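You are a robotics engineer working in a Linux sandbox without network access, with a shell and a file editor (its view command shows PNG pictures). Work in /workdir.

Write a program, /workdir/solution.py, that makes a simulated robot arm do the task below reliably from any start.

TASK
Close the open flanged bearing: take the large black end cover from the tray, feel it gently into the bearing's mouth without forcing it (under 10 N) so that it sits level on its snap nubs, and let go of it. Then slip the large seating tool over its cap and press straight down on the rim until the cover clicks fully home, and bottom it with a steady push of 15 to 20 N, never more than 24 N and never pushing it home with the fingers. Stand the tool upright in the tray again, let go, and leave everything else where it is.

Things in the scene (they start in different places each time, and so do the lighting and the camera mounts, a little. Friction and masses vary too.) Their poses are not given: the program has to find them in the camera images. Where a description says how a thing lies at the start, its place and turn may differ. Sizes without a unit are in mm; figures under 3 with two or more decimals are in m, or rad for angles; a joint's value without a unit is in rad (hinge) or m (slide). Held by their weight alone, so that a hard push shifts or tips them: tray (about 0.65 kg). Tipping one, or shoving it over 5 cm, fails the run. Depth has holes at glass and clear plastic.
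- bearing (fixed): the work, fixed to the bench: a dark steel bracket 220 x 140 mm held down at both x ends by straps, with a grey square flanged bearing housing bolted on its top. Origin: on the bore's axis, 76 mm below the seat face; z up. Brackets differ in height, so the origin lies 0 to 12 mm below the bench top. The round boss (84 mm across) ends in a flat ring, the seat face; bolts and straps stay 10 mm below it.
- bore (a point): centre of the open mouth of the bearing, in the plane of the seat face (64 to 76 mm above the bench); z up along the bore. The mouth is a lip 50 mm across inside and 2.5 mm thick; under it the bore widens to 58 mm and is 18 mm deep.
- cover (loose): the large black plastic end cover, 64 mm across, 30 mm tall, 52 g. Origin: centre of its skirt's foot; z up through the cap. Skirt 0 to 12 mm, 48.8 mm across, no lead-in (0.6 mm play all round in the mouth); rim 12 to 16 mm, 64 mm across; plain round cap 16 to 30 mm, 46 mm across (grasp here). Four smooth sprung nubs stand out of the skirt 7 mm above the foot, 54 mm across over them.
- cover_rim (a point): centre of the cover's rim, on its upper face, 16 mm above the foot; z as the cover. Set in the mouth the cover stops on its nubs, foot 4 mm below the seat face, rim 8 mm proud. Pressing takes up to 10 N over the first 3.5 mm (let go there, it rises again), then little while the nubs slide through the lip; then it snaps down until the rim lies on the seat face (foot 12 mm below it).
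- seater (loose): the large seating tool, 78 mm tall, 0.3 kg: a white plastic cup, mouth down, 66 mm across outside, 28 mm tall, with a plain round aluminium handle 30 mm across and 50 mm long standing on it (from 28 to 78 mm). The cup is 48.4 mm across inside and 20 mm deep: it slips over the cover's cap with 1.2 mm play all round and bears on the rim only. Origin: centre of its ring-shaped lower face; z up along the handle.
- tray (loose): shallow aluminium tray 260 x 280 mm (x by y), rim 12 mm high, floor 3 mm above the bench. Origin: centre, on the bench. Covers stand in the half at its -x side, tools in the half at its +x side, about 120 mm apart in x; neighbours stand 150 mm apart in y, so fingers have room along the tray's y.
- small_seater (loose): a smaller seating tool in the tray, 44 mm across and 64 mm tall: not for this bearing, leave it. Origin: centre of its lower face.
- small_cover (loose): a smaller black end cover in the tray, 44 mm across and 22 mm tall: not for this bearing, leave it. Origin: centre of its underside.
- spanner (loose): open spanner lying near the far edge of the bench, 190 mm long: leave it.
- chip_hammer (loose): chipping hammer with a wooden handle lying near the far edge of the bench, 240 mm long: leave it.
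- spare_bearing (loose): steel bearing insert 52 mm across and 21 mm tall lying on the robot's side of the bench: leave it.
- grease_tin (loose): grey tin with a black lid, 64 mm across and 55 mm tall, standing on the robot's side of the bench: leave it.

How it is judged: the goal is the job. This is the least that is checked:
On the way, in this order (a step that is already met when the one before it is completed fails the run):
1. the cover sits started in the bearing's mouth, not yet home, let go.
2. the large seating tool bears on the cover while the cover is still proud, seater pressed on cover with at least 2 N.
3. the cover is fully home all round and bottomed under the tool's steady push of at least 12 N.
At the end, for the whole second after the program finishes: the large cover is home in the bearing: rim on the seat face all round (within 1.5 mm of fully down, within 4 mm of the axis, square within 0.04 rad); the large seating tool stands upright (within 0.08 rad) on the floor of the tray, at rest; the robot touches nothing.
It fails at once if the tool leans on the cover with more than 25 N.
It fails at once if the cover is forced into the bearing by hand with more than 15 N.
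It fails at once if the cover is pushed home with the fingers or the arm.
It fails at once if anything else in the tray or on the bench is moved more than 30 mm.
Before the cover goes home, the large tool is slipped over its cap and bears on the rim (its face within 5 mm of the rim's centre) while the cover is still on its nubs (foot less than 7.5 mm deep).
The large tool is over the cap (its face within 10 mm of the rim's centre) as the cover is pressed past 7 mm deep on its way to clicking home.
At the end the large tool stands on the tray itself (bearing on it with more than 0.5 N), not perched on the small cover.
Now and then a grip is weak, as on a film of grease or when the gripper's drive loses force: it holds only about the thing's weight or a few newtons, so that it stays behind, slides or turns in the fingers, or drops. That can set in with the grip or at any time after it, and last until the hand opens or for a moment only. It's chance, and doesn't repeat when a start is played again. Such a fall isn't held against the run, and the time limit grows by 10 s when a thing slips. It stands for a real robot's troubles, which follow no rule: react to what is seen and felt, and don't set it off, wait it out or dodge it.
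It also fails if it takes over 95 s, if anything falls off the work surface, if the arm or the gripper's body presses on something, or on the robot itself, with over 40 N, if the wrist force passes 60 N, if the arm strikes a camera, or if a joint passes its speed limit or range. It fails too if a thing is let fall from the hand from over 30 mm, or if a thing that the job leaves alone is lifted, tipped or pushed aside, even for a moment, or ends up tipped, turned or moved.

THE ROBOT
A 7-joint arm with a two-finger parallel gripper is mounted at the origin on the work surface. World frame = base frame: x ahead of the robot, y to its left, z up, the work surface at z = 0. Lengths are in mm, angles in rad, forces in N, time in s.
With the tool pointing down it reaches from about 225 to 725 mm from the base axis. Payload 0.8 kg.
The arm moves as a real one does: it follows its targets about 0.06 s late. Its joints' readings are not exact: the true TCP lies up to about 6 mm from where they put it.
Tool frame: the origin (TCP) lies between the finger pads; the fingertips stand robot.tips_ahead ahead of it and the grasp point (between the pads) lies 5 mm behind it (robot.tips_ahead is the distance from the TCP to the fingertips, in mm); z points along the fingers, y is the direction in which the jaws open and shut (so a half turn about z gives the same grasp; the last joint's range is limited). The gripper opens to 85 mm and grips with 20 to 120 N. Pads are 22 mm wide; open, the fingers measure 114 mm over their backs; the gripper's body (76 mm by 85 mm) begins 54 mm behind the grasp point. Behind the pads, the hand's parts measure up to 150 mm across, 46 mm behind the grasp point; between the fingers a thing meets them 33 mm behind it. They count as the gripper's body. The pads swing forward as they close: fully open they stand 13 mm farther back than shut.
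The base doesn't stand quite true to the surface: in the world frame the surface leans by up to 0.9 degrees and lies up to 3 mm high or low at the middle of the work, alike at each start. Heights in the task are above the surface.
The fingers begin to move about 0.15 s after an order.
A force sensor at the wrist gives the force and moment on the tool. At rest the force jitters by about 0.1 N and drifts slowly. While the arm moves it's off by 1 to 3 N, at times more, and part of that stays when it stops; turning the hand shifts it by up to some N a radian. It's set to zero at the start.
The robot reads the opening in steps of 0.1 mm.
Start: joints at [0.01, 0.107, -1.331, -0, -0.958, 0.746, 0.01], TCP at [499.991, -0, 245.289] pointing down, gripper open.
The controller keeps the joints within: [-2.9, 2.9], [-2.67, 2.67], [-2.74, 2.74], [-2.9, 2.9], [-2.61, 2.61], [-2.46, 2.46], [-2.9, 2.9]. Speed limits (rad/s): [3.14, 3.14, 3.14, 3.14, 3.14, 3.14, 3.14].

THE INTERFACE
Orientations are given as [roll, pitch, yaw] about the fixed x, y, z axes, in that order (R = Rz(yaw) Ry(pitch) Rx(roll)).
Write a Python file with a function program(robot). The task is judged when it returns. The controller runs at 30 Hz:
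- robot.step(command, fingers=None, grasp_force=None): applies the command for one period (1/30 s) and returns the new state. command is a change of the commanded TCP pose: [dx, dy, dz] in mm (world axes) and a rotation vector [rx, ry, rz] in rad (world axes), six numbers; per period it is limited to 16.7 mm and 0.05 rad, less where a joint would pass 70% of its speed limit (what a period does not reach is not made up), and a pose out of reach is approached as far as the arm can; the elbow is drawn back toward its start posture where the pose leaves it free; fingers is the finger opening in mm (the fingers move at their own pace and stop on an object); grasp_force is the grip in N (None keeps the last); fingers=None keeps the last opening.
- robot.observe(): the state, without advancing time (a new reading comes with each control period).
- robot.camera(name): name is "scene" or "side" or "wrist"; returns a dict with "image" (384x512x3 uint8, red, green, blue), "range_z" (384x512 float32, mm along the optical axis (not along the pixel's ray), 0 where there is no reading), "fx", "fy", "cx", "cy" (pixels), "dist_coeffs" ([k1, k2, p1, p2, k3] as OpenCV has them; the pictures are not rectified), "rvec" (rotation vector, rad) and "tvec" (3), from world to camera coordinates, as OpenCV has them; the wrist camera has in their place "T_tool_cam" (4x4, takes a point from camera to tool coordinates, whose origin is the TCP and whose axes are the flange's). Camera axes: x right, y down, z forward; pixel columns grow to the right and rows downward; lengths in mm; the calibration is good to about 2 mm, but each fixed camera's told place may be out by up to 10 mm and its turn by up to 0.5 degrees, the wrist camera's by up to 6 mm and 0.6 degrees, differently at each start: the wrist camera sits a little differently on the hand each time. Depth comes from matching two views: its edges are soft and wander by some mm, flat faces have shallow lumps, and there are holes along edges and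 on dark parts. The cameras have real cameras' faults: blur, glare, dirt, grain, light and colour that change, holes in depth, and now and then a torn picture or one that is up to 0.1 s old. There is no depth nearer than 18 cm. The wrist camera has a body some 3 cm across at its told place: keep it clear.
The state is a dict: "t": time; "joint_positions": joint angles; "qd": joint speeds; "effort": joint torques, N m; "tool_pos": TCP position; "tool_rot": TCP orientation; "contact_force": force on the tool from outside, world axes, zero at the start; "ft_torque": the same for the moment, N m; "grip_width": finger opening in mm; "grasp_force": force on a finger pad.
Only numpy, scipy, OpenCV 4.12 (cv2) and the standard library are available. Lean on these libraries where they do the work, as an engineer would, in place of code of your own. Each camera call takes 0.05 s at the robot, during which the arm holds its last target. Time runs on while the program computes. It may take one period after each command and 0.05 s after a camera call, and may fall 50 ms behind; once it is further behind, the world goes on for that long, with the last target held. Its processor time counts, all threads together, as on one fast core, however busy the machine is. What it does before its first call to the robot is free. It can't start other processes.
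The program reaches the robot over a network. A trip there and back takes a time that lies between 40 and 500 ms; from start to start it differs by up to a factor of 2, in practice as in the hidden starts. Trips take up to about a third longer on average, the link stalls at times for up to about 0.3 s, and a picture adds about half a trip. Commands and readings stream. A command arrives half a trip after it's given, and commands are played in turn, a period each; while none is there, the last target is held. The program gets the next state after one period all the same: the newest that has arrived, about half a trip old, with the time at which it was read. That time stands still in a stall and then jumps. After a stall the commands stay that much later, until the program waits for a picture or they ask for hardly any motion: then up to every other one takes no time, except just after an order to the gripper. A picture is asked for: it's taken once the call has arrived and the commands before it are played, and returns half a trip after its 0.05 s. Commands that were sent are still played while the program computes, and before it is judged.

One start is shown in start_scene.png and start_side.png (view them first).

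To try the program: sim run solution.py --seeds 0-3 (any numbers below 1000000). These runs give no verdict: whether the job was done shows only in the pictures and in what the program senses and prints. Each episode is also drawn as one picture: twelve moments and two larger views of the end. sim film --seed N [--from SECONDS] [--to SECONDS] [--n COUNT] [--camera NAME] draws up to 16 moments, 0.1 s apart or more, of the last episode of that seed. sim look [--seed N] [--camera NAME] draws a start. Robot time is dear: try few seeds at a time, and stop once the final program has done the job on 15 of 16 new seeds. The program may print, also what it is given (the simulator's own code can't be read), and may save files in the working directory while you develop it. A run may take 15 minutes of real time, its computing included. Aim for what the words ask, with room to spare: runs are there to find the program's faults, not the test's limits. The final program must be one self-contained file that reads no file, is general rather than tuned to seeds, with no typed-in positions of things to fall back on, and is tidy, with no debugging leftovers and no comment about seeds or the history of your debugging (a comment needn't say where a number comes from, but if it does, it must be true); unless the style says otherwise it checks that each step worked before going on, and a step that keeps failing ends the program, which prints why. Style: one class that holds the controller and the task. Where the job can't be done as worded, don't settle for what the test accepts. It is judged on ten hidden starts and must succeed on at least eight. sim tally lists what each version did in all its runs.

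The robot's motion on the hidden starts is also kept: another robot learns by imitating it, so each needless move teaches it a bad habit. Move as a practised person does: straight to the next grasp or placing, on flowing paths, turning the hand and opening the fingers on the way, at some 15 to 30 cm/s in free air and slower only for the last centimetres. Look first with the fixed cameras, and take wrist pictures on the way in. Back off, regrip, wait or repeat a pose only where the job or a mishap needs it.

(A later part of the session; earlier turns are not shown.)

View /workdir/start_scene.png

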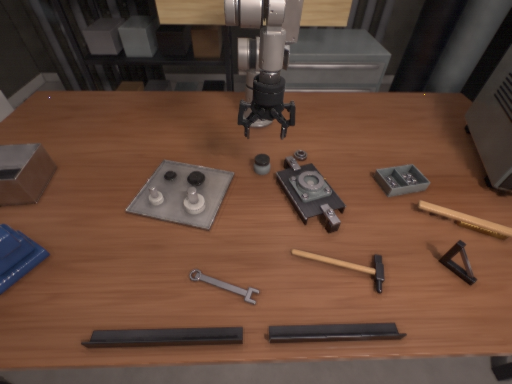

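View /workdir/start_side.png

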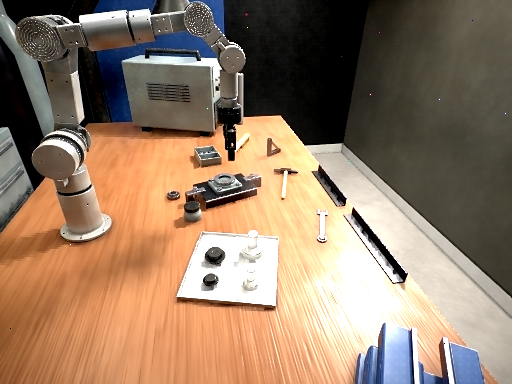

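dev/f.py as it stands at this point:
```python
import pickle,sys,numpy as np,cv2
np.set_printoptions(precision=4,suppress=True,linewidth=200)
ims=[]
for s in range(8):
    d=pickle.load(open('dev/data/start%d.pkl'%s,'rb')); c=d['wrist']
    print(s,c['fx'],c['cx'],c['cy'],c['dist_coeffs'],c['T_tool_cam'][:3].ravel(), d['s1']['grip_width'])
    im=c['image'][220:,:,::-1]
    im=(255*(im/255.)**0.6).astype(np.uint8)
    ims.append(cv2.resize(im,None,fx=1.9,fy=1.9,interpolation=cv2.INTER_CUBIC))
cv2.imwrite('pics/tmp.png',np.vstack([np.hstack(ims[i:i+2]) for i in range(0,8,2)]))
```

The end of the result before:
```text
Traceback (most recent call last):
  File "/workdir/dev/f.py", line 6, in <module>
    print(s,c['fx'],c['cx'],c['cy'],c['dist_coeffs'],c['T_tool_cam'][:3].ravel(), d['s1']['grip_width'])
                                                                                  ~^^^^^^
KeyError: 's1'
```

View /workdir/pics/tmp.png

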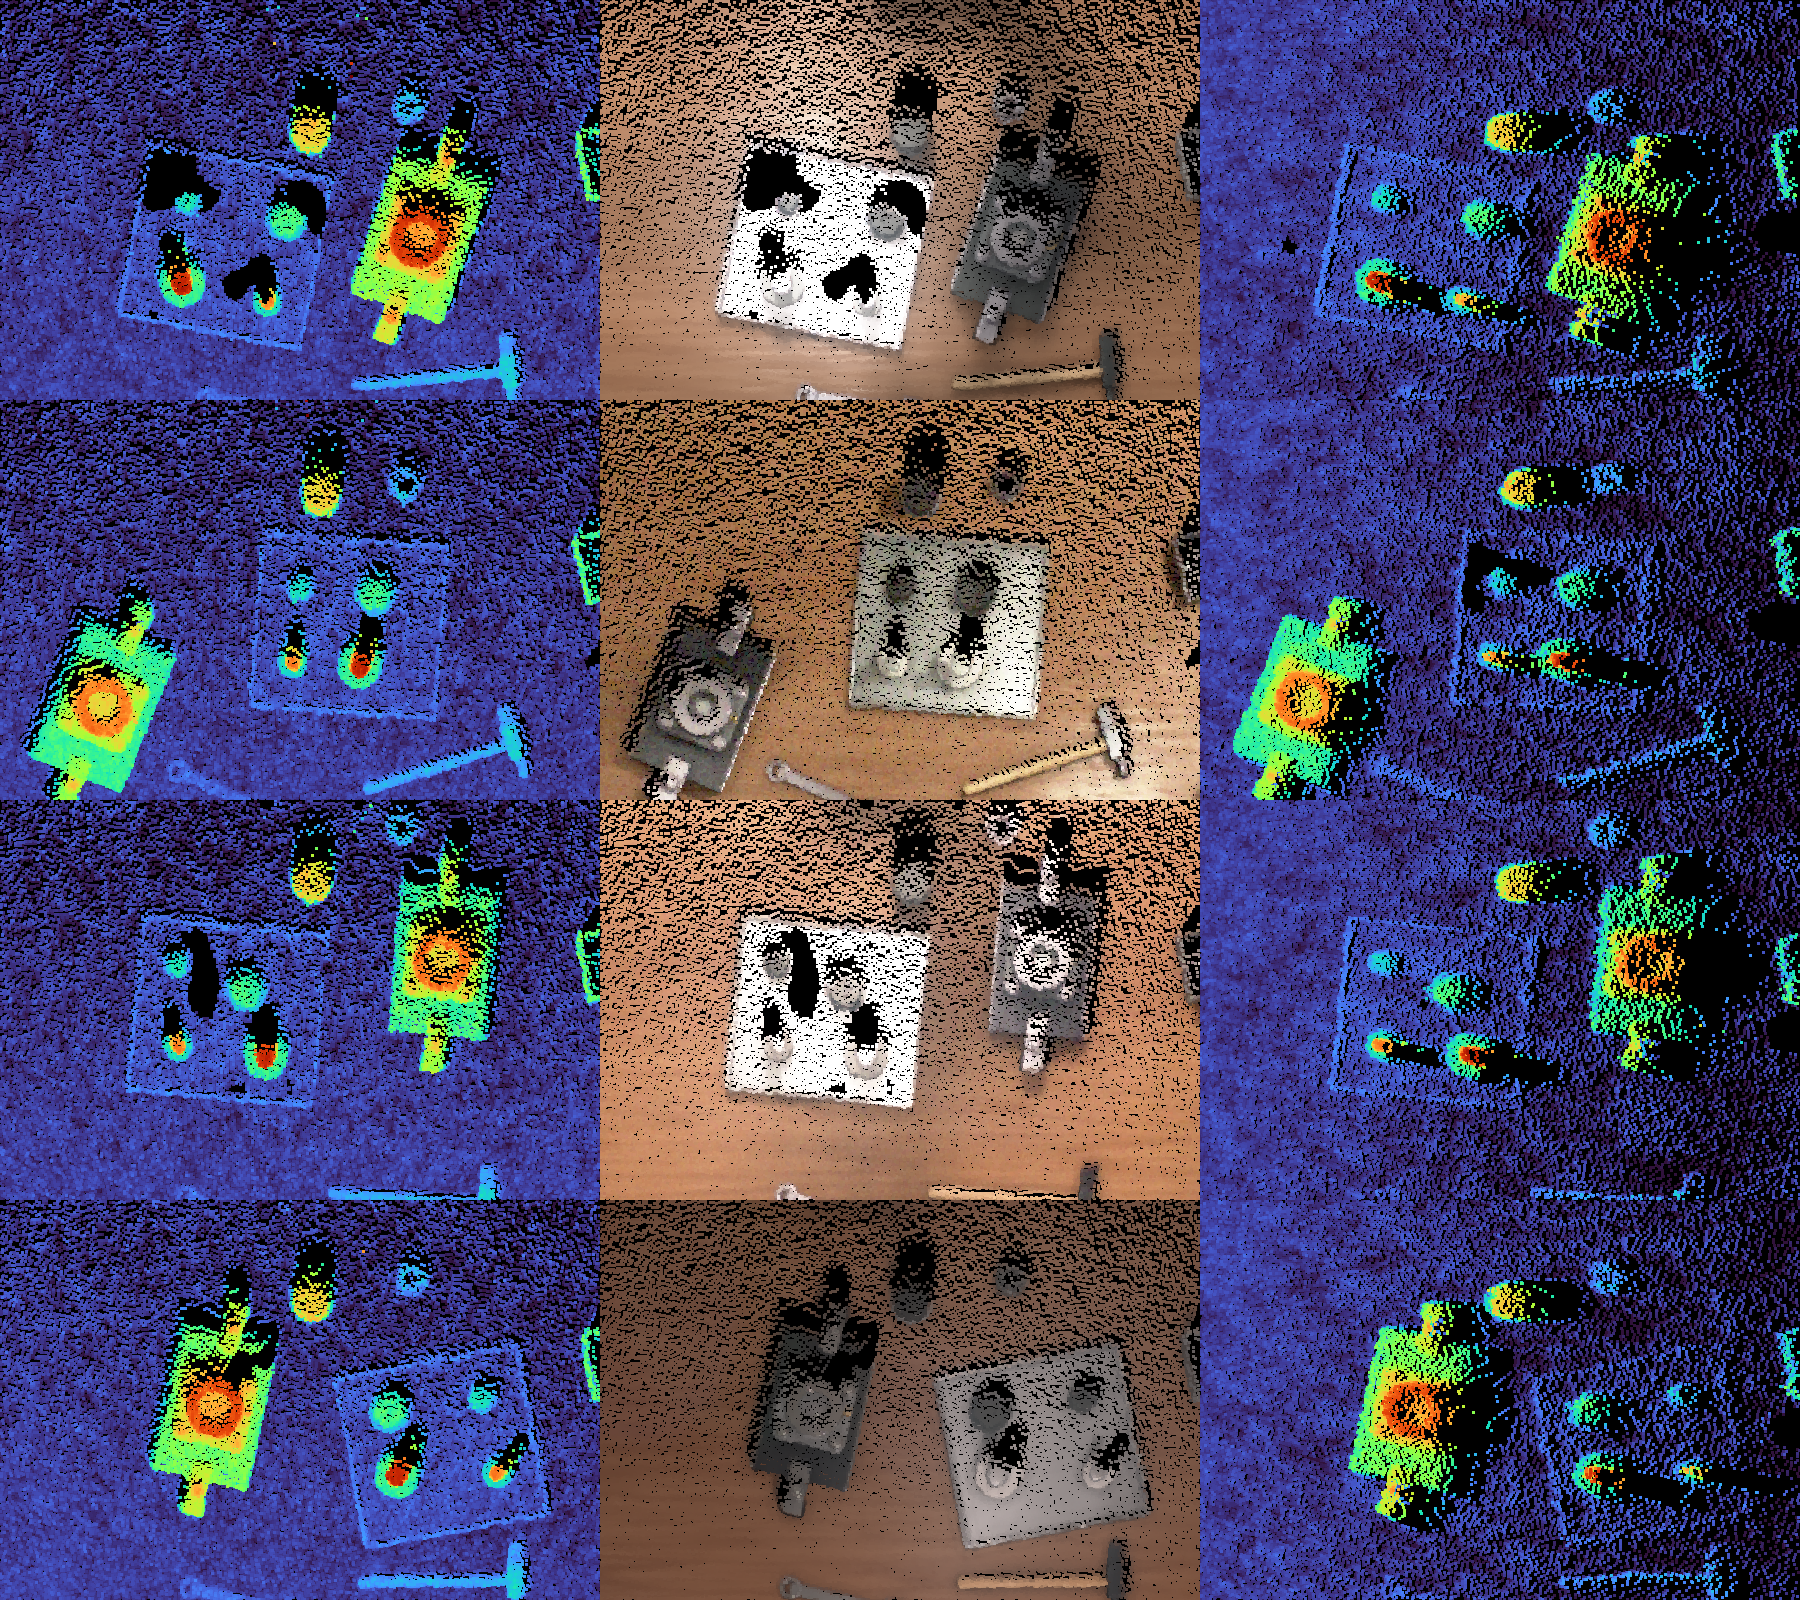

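```bash
cd /workdir; sed -i "s/d\['s1'\]/d['s0']/" dev/f.py; python3 dev/f.py
```

View /workdir/pics/tmp.png

```text
0 391.672 253.02800000000002 173.652 [0. 0. 0. 0. 0.] [   0.0002   -0.9554   -0.2954   76.5226    1.       -0.0002    0.0011    5.9233   -0.0011   -0.2954    0.9554 -128.7761] 85.34700000000001
1 391.672 253.02800000000002 173.652 [0. 0. 0. 0. 0.] [   0.0002   -0.9554   -0.2954   76.5222    1.       -0.0002    0.0011    5.9247   -0.0011   -0.2954    0.9554 -128.7708] 85.34700000000001
2 391.672 253.02800000000002 173.652 [0. 0. 0. 0. 0.] [   0.0002   -0.9554   -0.2954   76.5296    1.       -0.0002    0.0011    5.9178   -0.0011   -0.2954    0.9554 -128.7604] 85.34700000000001
3 391.672 253.02800000000002 173.652 [0. 0. 0. 0. 0.] [   0.0002   -0.9554   -0.2954   76.5249    1.       -0.0002    0.0011    5.9212   -0.0011   -0.2954    0.9554 -128.7733] 85.34700000000001
4 391.672 253.02800000000002 173.652 [0. 0. 0. 0. 0.] [   0.0002   -0.9554   -0.2954   76.5195    1.       -0.0002    0.0011    5.9278   -0.0011   -0.2954    0.9554 -128.7711] 85.34700000000001
5 391.672 253.02800000000002 173.652 [0. 0. 0. 0. 0.] [   0.0002   -0.9554   -0.2954   76.5301    1.       -0.0002    0.0011    5.9166   -0.0011   -0.2954    0.9554 -128.7641] 85.34700000000001
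6 391.672 253.02800000000002 173.652 [0. 0. 0. 0. 0.] [   0.0002   -0.9554   -0.2954   76.5225    1.       -0.0002    0.0011    5.9241   -0.0011   -0.2954    0.9554 -128.7724] 85.34700000000001
7 391.672 253.02800000000002 173.652 [0. 0. 0. 0. 0.] [   0.0002   -0.9554   -0.2954   76.5183    1.       -0.0002    0.0011    5.9293   -0.0011   -0.2954    0.9554 -128.7707] 85.34700000000001
```

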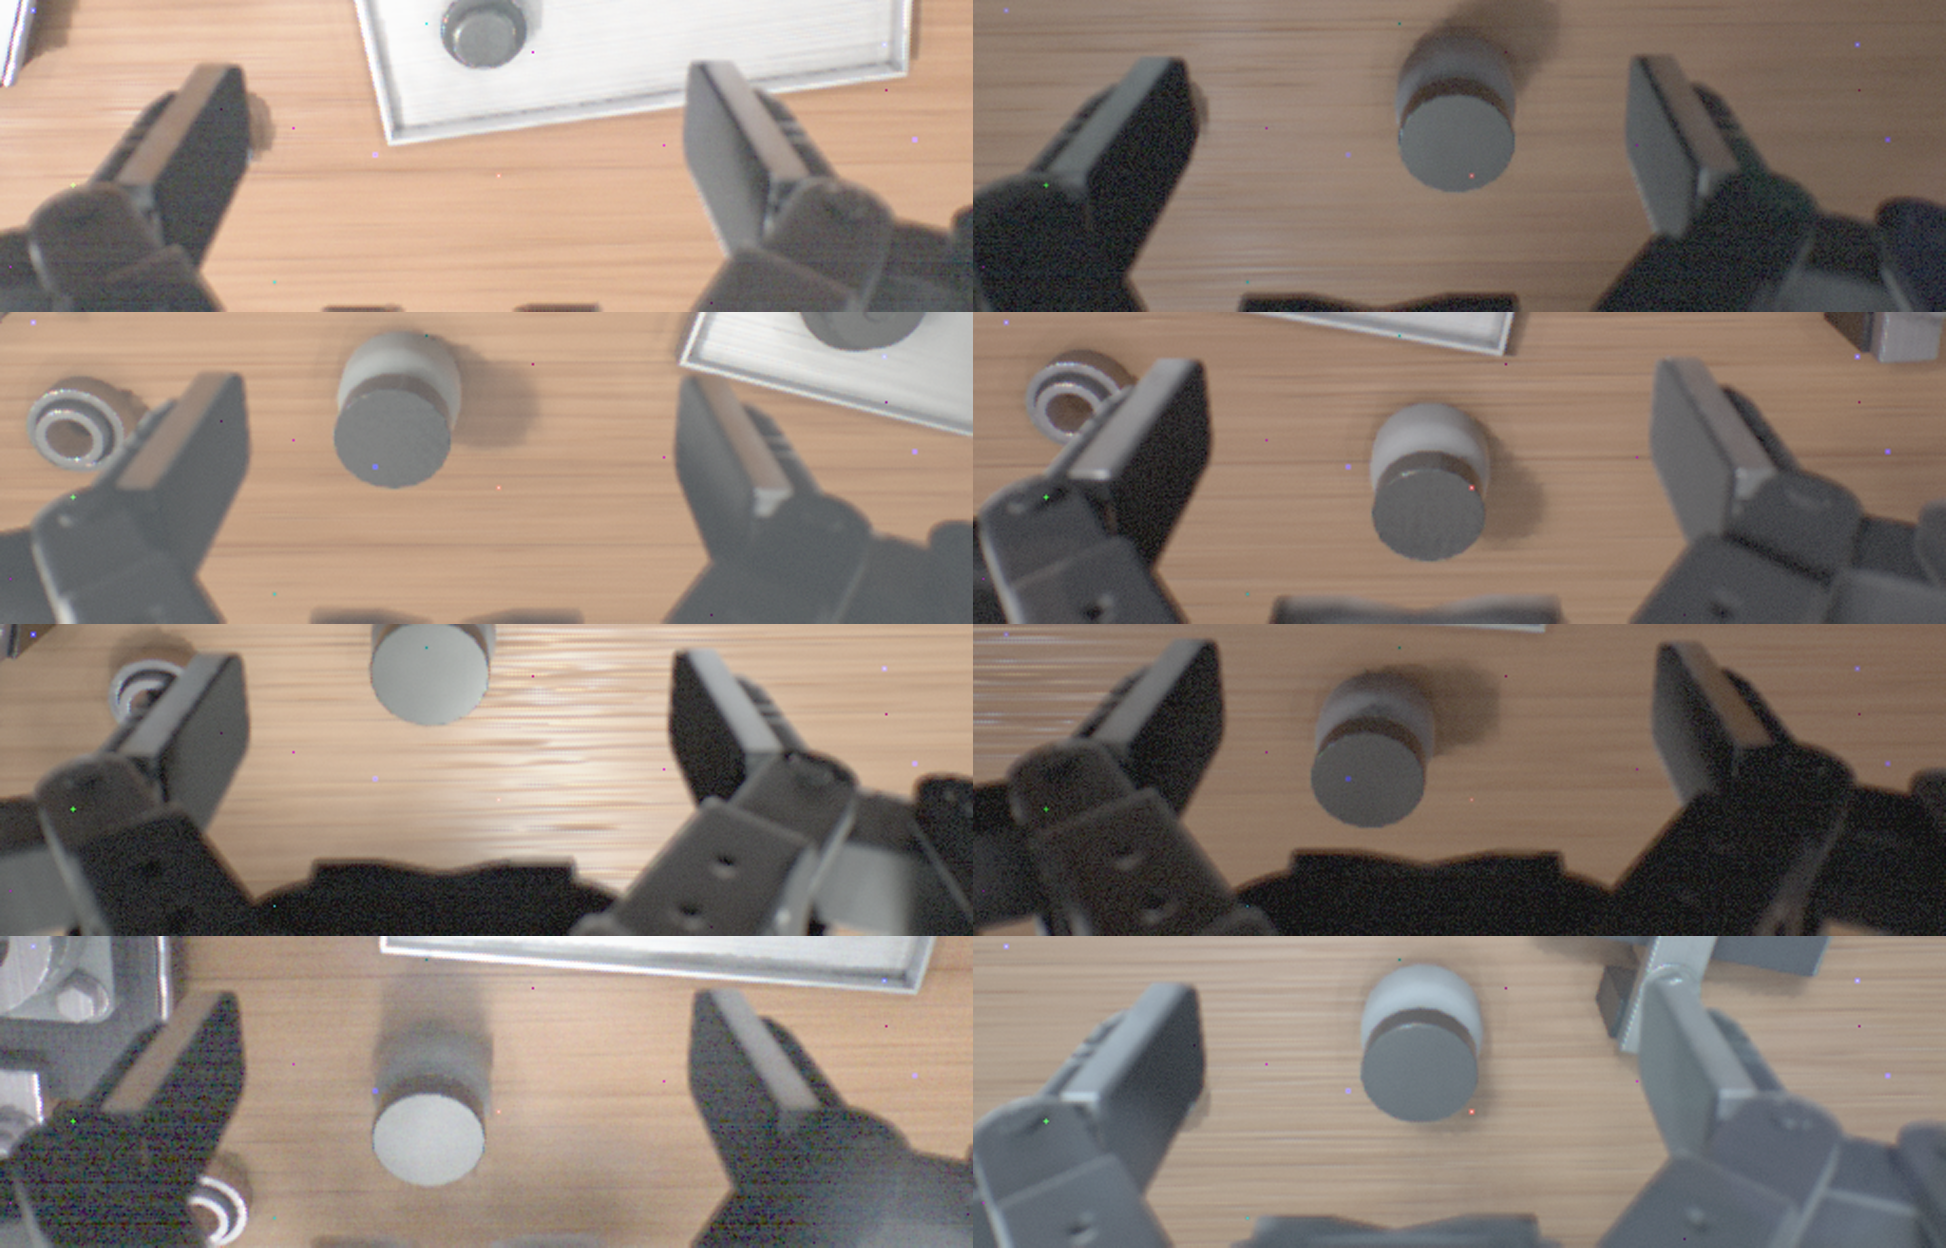

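```bash
cd /workdir; cat > dev/fing.py <<'EOF'
import pickle,sys,numpy as np,cv2,time
from scipy import ndimage, optimize
np.set_printoptions(precision=2,suppress=True,linewidth=200)
def edges(w,tip=1.0,th=7.0,hw=11.):
    E=[]
    for s in (-1,1):
        y=s*w/2; yo=s*(w/2+th)
        E+=[((hw,y+s*1.5,tip),(hw,yo-s*1,tip),10),((hw-4,y,tip),(-hw+4,y,tip),12),((-hw,y,tip-4),(-hw,y,tip-26),12),((hw,yo,tip-2),(hw,yo,tip-10),6)]
    P=[];D=[]
    for a,b,n in E:
        a=np.array(a);b=np.array(b); P.append(np.linspace(a,b,n)); D.append(np.tile((b-a)/np.linalg.norm(b-a),(n,1)))
    return np.vstack(P),np.vstack(D)
def proj(c,P):
    T=c['T_tool_cam']; Q=(P-T[:3,3])@T[:3,:3]
    return Q[...,:2]/Q[...,2:]*c['fx']+[c['cx'],c['cy']]
def grads(c,s=1.0):
    im=np.sqrt(cv2.GaussianBlur(cv2.medianBlur(c['image'],3).astype(np.float32),(0,0),s)+4)
    return cv2.Sobel(im,cv2.CV_32F,1,0)/8,cv2.Sobel(im,cv2.CV_32F,0,1)/8
def score(c,g,sh,P,D):
    uv=proj(c,P[None]-sh[:,None]).astype(np.float32)
    t=proj(c,P+D)-proj(c,P); t/=np.linalg.norm(t,axis=1,keepdims=True)
    gx=cv2.remap(g[0],uv,None,cv2.INTER_LINEAR);gy=cv2.remap(g[1],uv,None,cv2.INTER_LINEAR)
    a=np.linalg.norm(gx*t[:,1,None]-gy*t[:,0,None],axis=2)
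    return np.sqrt(a).mean(1)
def grid(r,st):
    a=np.arange(-r,r+1e-6,st); return np.stack(np.meshgrid(a,a,a),-1).reshape(-1,3)
def fit(c,g,P,D):
    b=np.zeros(3)
    for r,st in((8,.8),(1.2,.2)):
        G=b+grid(r,st); sc=score(c,g,G,P,D); b=G[sc.argmax()]
    return b,sc.max()
if __name__=='__main__':
    C=[pickle.load(open('dev/data/start%d.pkl'%s,'rb'))['wrist'] for s in range(8)]
    Gs=[grads(c) for c in C]
    for th in (5.5,6.5,7.5):
      for hw in (10.5,11,11.5):
        r=[fit(c,g,*edges(85.3,1,th,hw)) for c,g in zip(C,Gs)]
        print(th,hw,np.mean([x[1] for x in r]),np.mean([x[0] for x in r],0))
    ims=[]
    for c,g in zip(C,Gs):
        P,D=edges(85.3,1,6.5);t=time.time();b,sc=fit(c,g,P,D);print(b,sc,time.time()-t)
        im=(255*(c['image'][220:,:,::-1]/255.)**0.6).astype(np.uint8)
        im=cv2.resize(im,None,fx=4,fy=4,interpolation=cv2.INTER_CUBIC)
        for u,v in proj(c,P-b): cv2.circle(im,(int(u*4+2),int((v-220)*4+2)),1,(0,0,255),-1)
        ims.append(np.hstack([im[:560,200:650],im[:560,1350:1800]]))
    cv2.imwrite('pics/tmp.png',np.vstack([np.hstack(ims[i:i+2]) for i in range(0,8,2)]))
EOF
python3 dev/fing.py
```

View /workdir/pics/tmp.png

```text
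5.5 10.5 0.9737695504630913 [ 0.4  -1.4   1.15]
5.5 11 0.9349710523839365 [ 0.55 -1.18  1.07]
5.5 11.5 0.8920336167487665 [-0.25 -1.35  1.9 ]
6.5 10.5 0.9805933103992461 [-0.15 -1.45  1.5 ]
6.5 11 0.9581356966712479 [-0.05 -1.4   1.85]
6.5 11.5 0.9154223916640326 [-0.15 -1.33  2.15]
7.5 10.5 1.0138729786293583 [-0.03 -1.4   1.35]
7.5 11 0.9867445426747177 [ 0.12 -1.38  1.7 ]
7.5 11.5 0.9292787508267525 [ 0.37 -1.3   1.95]
[ 2.8 -3.2  3.4] 0.9993614872901265 0.11092162132263184
[2.4 2.8 2.2] 0.8162366172733385 0.10846161842346191
[ 3.8 -2.   1. ] 1.0300600407191414 0.0861361026763916
[-1.2 -1.6  4.6] 0.8855078505102754 0.10328364372253418
[-1.6 -1.6 -3. ] 1.0968394035454092 0.09344029426574707
[-4.8 -2.8 -0.8] 0.8858117034481223 0.0907893180847168
[-1.4 -3.2  5. ] 1.1046680880621609 0.08821725845336914
[-0.4  0.4  2.4] 0.8466003825214088 0.08693146705627441
```

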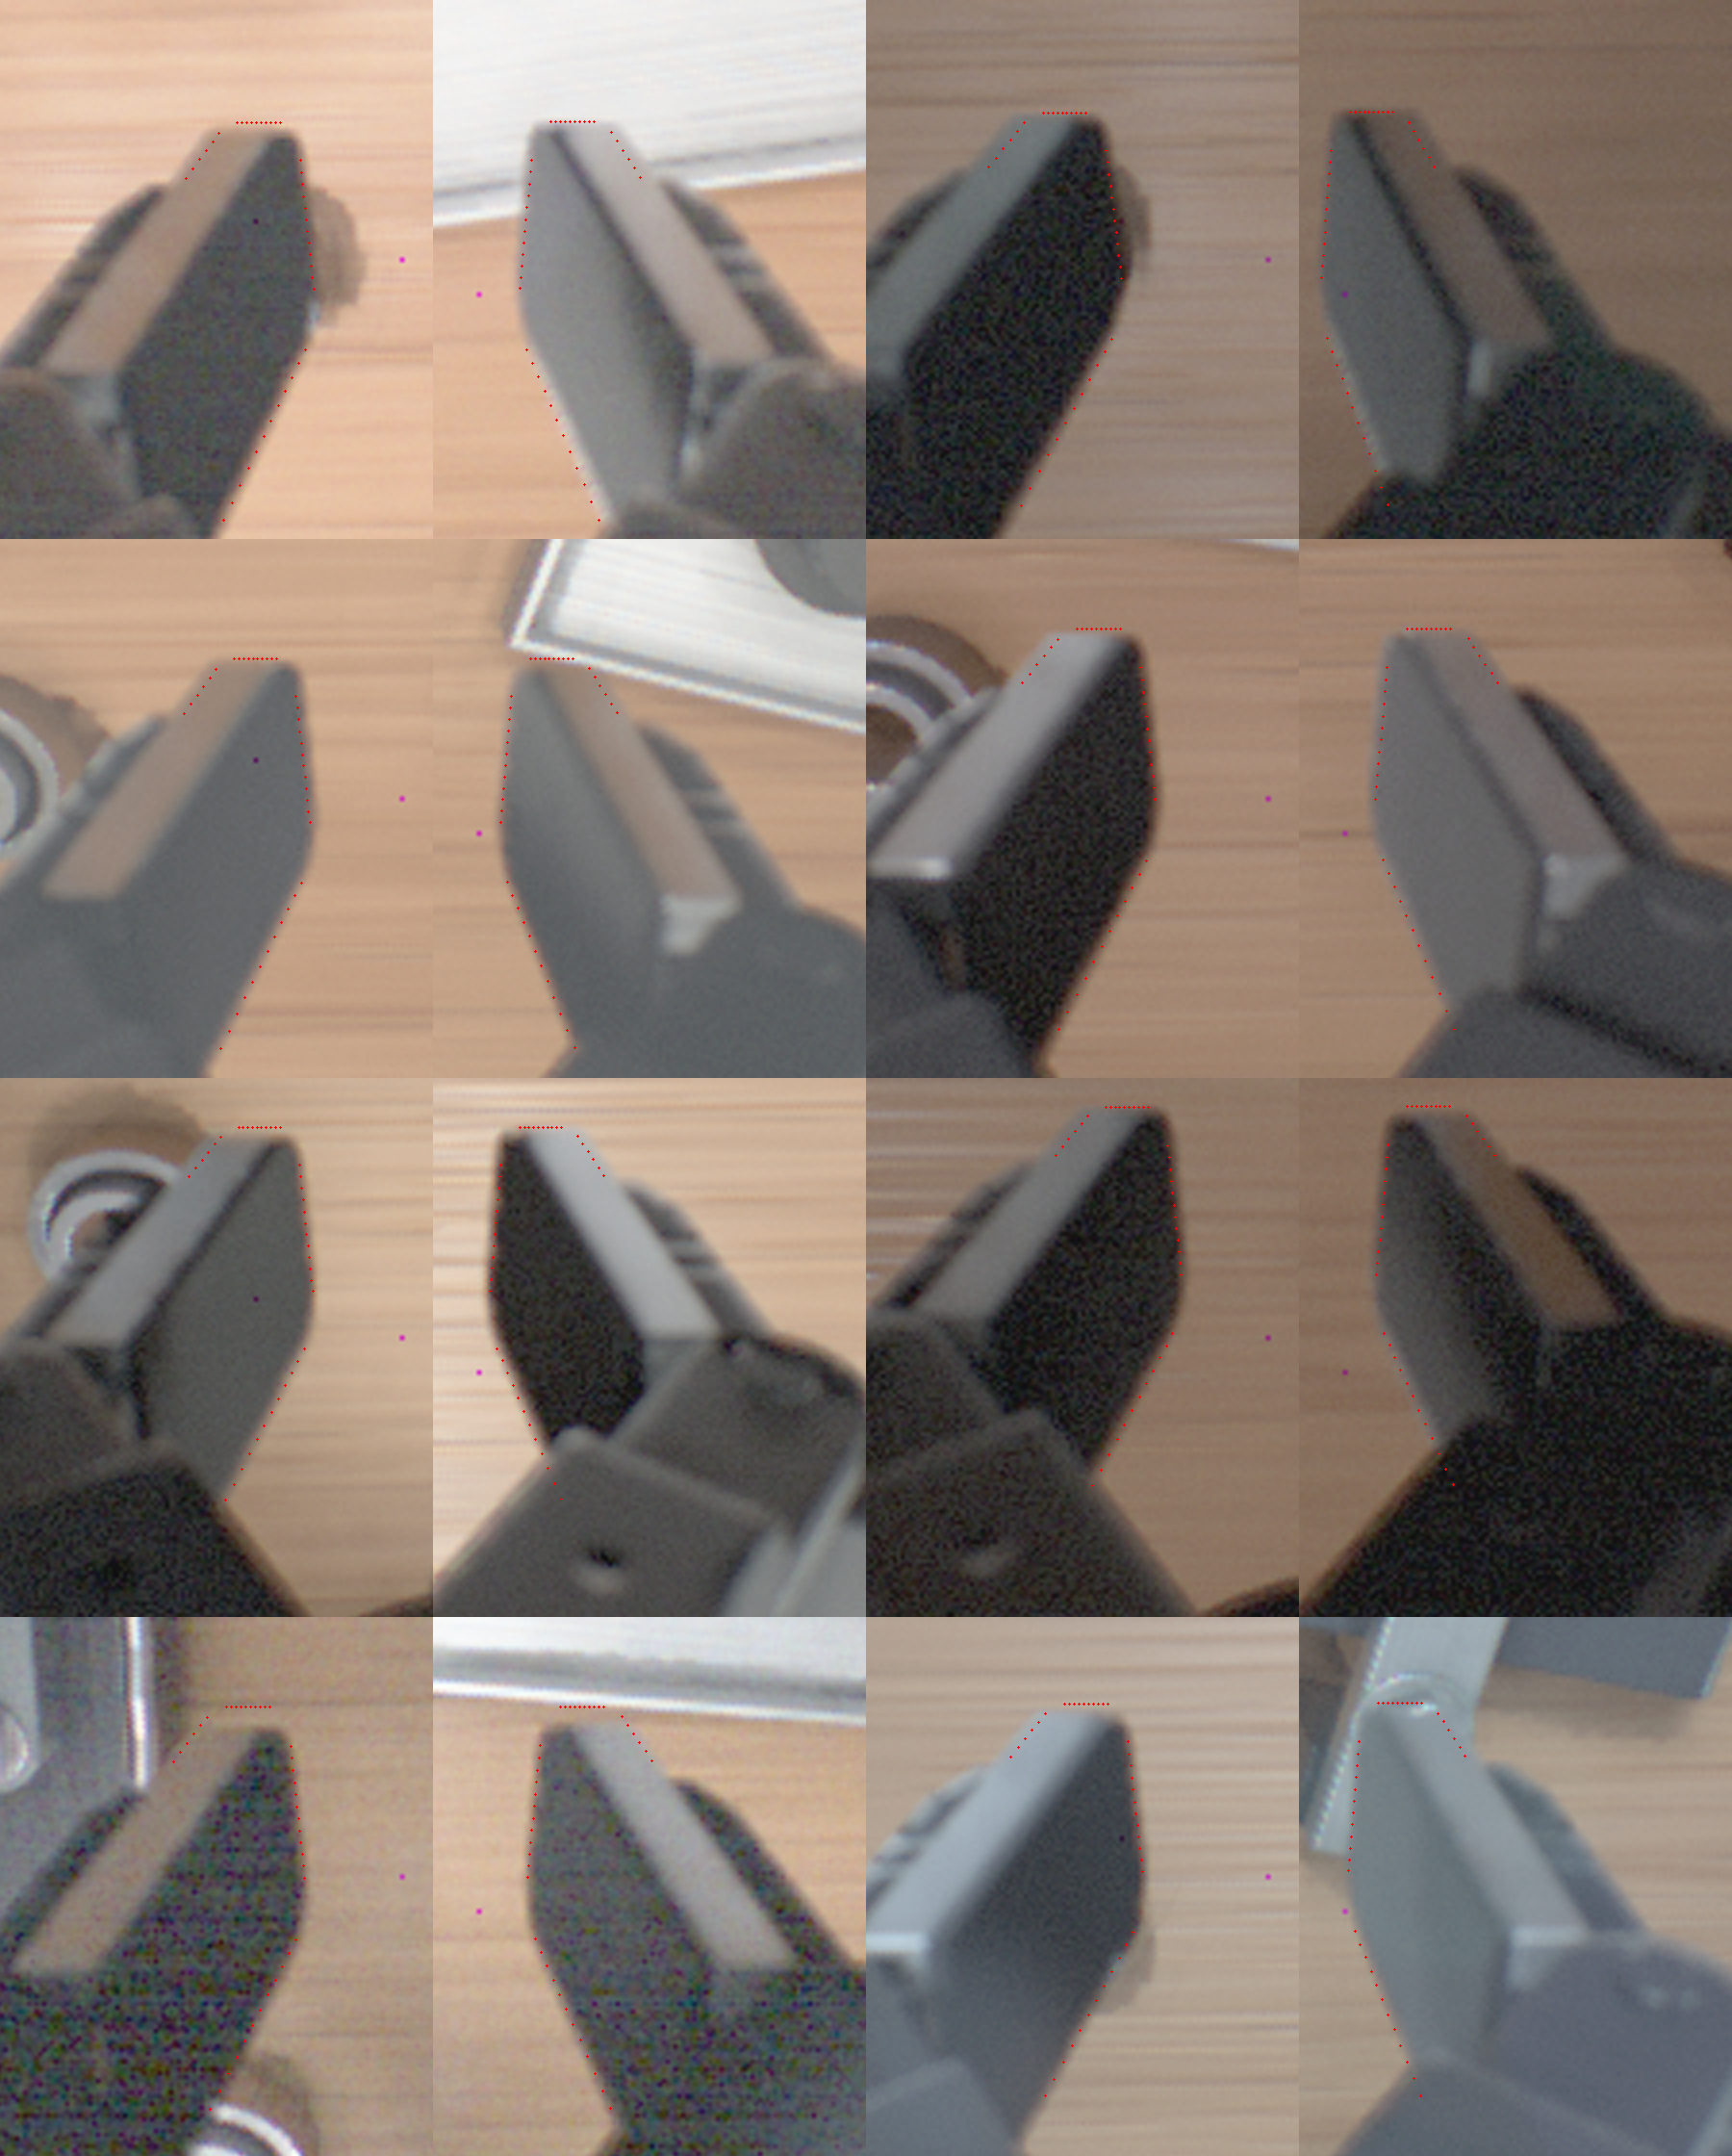

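```bash
cd /workdir; cat > dev/lib.py <<'EOF'
import numpy as np, cv2, pickle, time, os
from scipy.spatial.transform import Rotation as Rot
DT=1/30
SHAPES={ # (r0, r1, h0, h1)
 'bore':[(0,17,35,66),(28,39,60,80),(50,64,25,66)],
 'cover':[(0,19,26,39),(26,30,10,30),(38,48,-6,10)],
 'seater':[(0,11,68,88),(21,30,24,42),(39,48,-6,10)],
 'small_seater':[(0,7,52,73),(15,19,14,40),(28,38,-6,10)],
 'small_cover':[(0,12,18,29),(27,38,-6,10)],
}
_rays={}
def rays(c):
    key=c['fx']
    if key not in _rays:
        K=np.array([[c['fx'],0,c['cx']],[0,c['fy'],c['cy']],[0,0,1]])
        u,v=np.meshgrid(np.arange(512.),np.arange(384.))
        n=cv2.undistortPoints(np.stack([u,v],-1).reshape(-1,1,2),K,np.array(c['dist_coeffs'])).reshape(-1,2)
        _rays[key]=np.c_[n,np.ones(len(n))].astype(np.float32)
    return _rays[key]
def cloud(c,R,o):
    z=c['range_z'].ravel(); k=z>0
    return (rays(c)[k]*z[k,None])@R.T+o
def plane(W):
    W=W[::5]; A=np.c_[W[:,:2],np.ones(len(W))]; k=abs(W[:,2])<25
    for th in (10,5,3,2.5):
        p=np.linalg.lstsq(A[k],W[k,2],rcond=None)[0]; k=abs(W[:,2]-A@p)<th
    return p
def match(W,h,shape,lo,hi,cell):
    n=np.ceil((hi-lo)/cell).astype(int); ij=np.floor((W[:,:2]-lo)/cell).astype(int)
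    k=(ij>=0).all(1)&(ij<n).all(1)
    H=np.full(n[0]*n[1],-99,np.float32); np.maximum.at(H,ij[k,0]*n[1]+ij[k,1],h[k].astype(np.float32)); H=H.reshape(n)
    seen=(H>-99).astype(np.float32); S=1
    for r0,r1,h0,h1 in shape:
        m=int(r1/cell)+1; a=np.arange(-m,m+1)*cell; r=np.hypot(*np.meshgrid(a,a)); K=((r>=r0)&(r<=r1)).astype(np.float32); K/=K.sum()
        good=((H>h0)&(H<h1)).astype(np.float32)
        S=S*(cv2.filter2D(good,-1,K,borderType=0)+.01)/(cv2.filter2D(seen,-1,K,borderType=0)+.06)
    return S
def fixed(c):
    R=cv2.Rodrigues(np.array(c['rvec']))[0].T; W=cloud(c,R,-R@c['tvec'])
    W=W[(W[:,0]>150)&(W[:,0]<800)&(abs(W[:,1])<520)&(W[:,2]<120)]
    p=plane(W); return W,W[:,2]-W[:,:2]@p[:2]-p[2],p
LO=np.array([180.,-500]);HI=np.array([760.,500])
def survey(cs):
    F=[fixed(c) for c in cs]; out={}
    for name,sh in SHAPES.items():
        Ss=[match(W,h,sh,LO,HI,4.) for W,h,p in F]
        S=sum(cv2.GaussianBlur(cv2.dilate(s,np.ones((3,3))),(0,0),1.2) for s in Ss)/2
        ij=np.unravel_index(S.argmax(),S.shape); xy=LO+(np.array(ij)+.5)*4
        S2=S.copy(); cv2.circle(S2,(int(ij[1]),int(ij[0])),10,0,-1)
        out[name]=(xy,S.max(),S2.max(),[s[ij[0]-4:ij[0]+5,ij[1]-4:ij[1]+5].max() for s in Ss])
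    return out,np.mean([f[2] for f in F],0)
if __name__=='__main__':
    np.set_printoptions(precision=2,suppress=True,linewidth=200)
    for s in range(8):
        d=pickle.load(open('dev/data/start%d.pkl'%s,'rb')); t=time.process_time()
        o,p=survey([d['scene'],d['side']]); print(s,time.process_time()-t)
        for k,v in o.items(): print('   ',k,v[0],np.array([v[1],v[2]]),np.array(v[3]))
EOF
python3 dev/lib.py
```

```text
0 0.690980157
    bore [502. 258.] [0.55 0.22] [0.72 0.45]
    cover [450. -70.] [0.58 0.22] [0.76 0.52]
    seater [ 546. -138.] [0.62 0.03] [0.72 0.63]
    small_seater [514.   6.] [0.56 0.13] [0.77 0.5 ]
    small_cover [390.  -6.] [0.8  0.45] [0.85 0.81]
1 0.5168425780000001
    bore [ 626. -258.] [0.77 0.19] [0.83 0.76]
    cover [590. 174.] [0.54 0.2 ] [0.62 0.53]
    seater [694. 146.] [0.51 0.03] [0.7  0.44]
    small_seater [678.  38.] [0.59 0.16] [0.82 0.5 ]
    small_cover [550.  54.] [0.8  0.38] [0.89 0.79]
2 0.5129854309999999
    bore [534. 270.] [0.47 0.2 ] [0.78 0.21]
    cover [ 422. -190.] [0.52 0.12] [0.74 0.64]
    seater [ 478. -270.] [0.54 0.09] [0.65 0.62]
    small_seater [ 514. -362.] [0.49 0.13] [0.63 0.79]
    small_cover [ 394. -326.] [0.76 0.4 ] [0.8  0.89]
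3 0.48973883900000015
    bore [ 562. -206.] [0.78 0.21] [0.83 0.79]
    cover [482.  58.] [0.63 0.15] [0.77 0.63]
    seater [594.  10.] [0.56 0.03] [0.7  0.54]
    small_seater [622. 138.] [0.45 0.14] [0.75 0.26]
    small_cover [502. 170.] [0.75 0.51] [0.88 0.71]
4 0.46023646399999985
    bore [554. 178.] [0.61 0.2 ] [0.79 0.48]
    cover [530. -22.] [0.57 0.15] [0.74 0.51]
    seater [ 622. -178.] [0.62 0.04] [0.68 0.65]
    small_seater [650. -50.] [0.55 0.14] [0.77 0.57]
    small_cover [ 498. -166.] [0.73 0.48] [0.66 0.85]
5 0.46371476199999995
    bore [ 654. -294.] [0.79 0.18] [0.84 0.79]
    cover [486. 114.] [0.61 0.18] [0.79 0.59]
    seater [594.  90.] [0.52 0.02] [0.7  0.44]
    small_seater [590. -10.] [0.48 0.15] [0.73 0.42]
    small_cover [478.   6.] [0.76 0.37] [0.86 0.76]
6 0.47316511500000047
    bore [442. 218.] [0.63 0.23] [0.78 0.56]
    cover [486. -78.] [0.53 0.14] [0.67 0.5 ]
    seater [582. -50.] [0.6  0.03] [0.75 0.55]
    small_seater [ 566. -182.] [0.64 0.13] [0.76 0.65]
    small_cover [ 442. -182.] [0.77 0.34] [0.83 0.83]
7 0.47401223700000017
    bore [ 514. -126.] [0.76 0.2 ] [0.82 0.77]
    cover [518. 134.] [0.54 0.14] [0.72 0.44]
    seater [614. 146.] [0.53 0.03] [0.72 0.42]
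    small_seater [610. 298.] [0.47 0.16] [0.81 0.27]
    small_cover [494. 274.] [0.69 0.33] [0.85 0.55]
```

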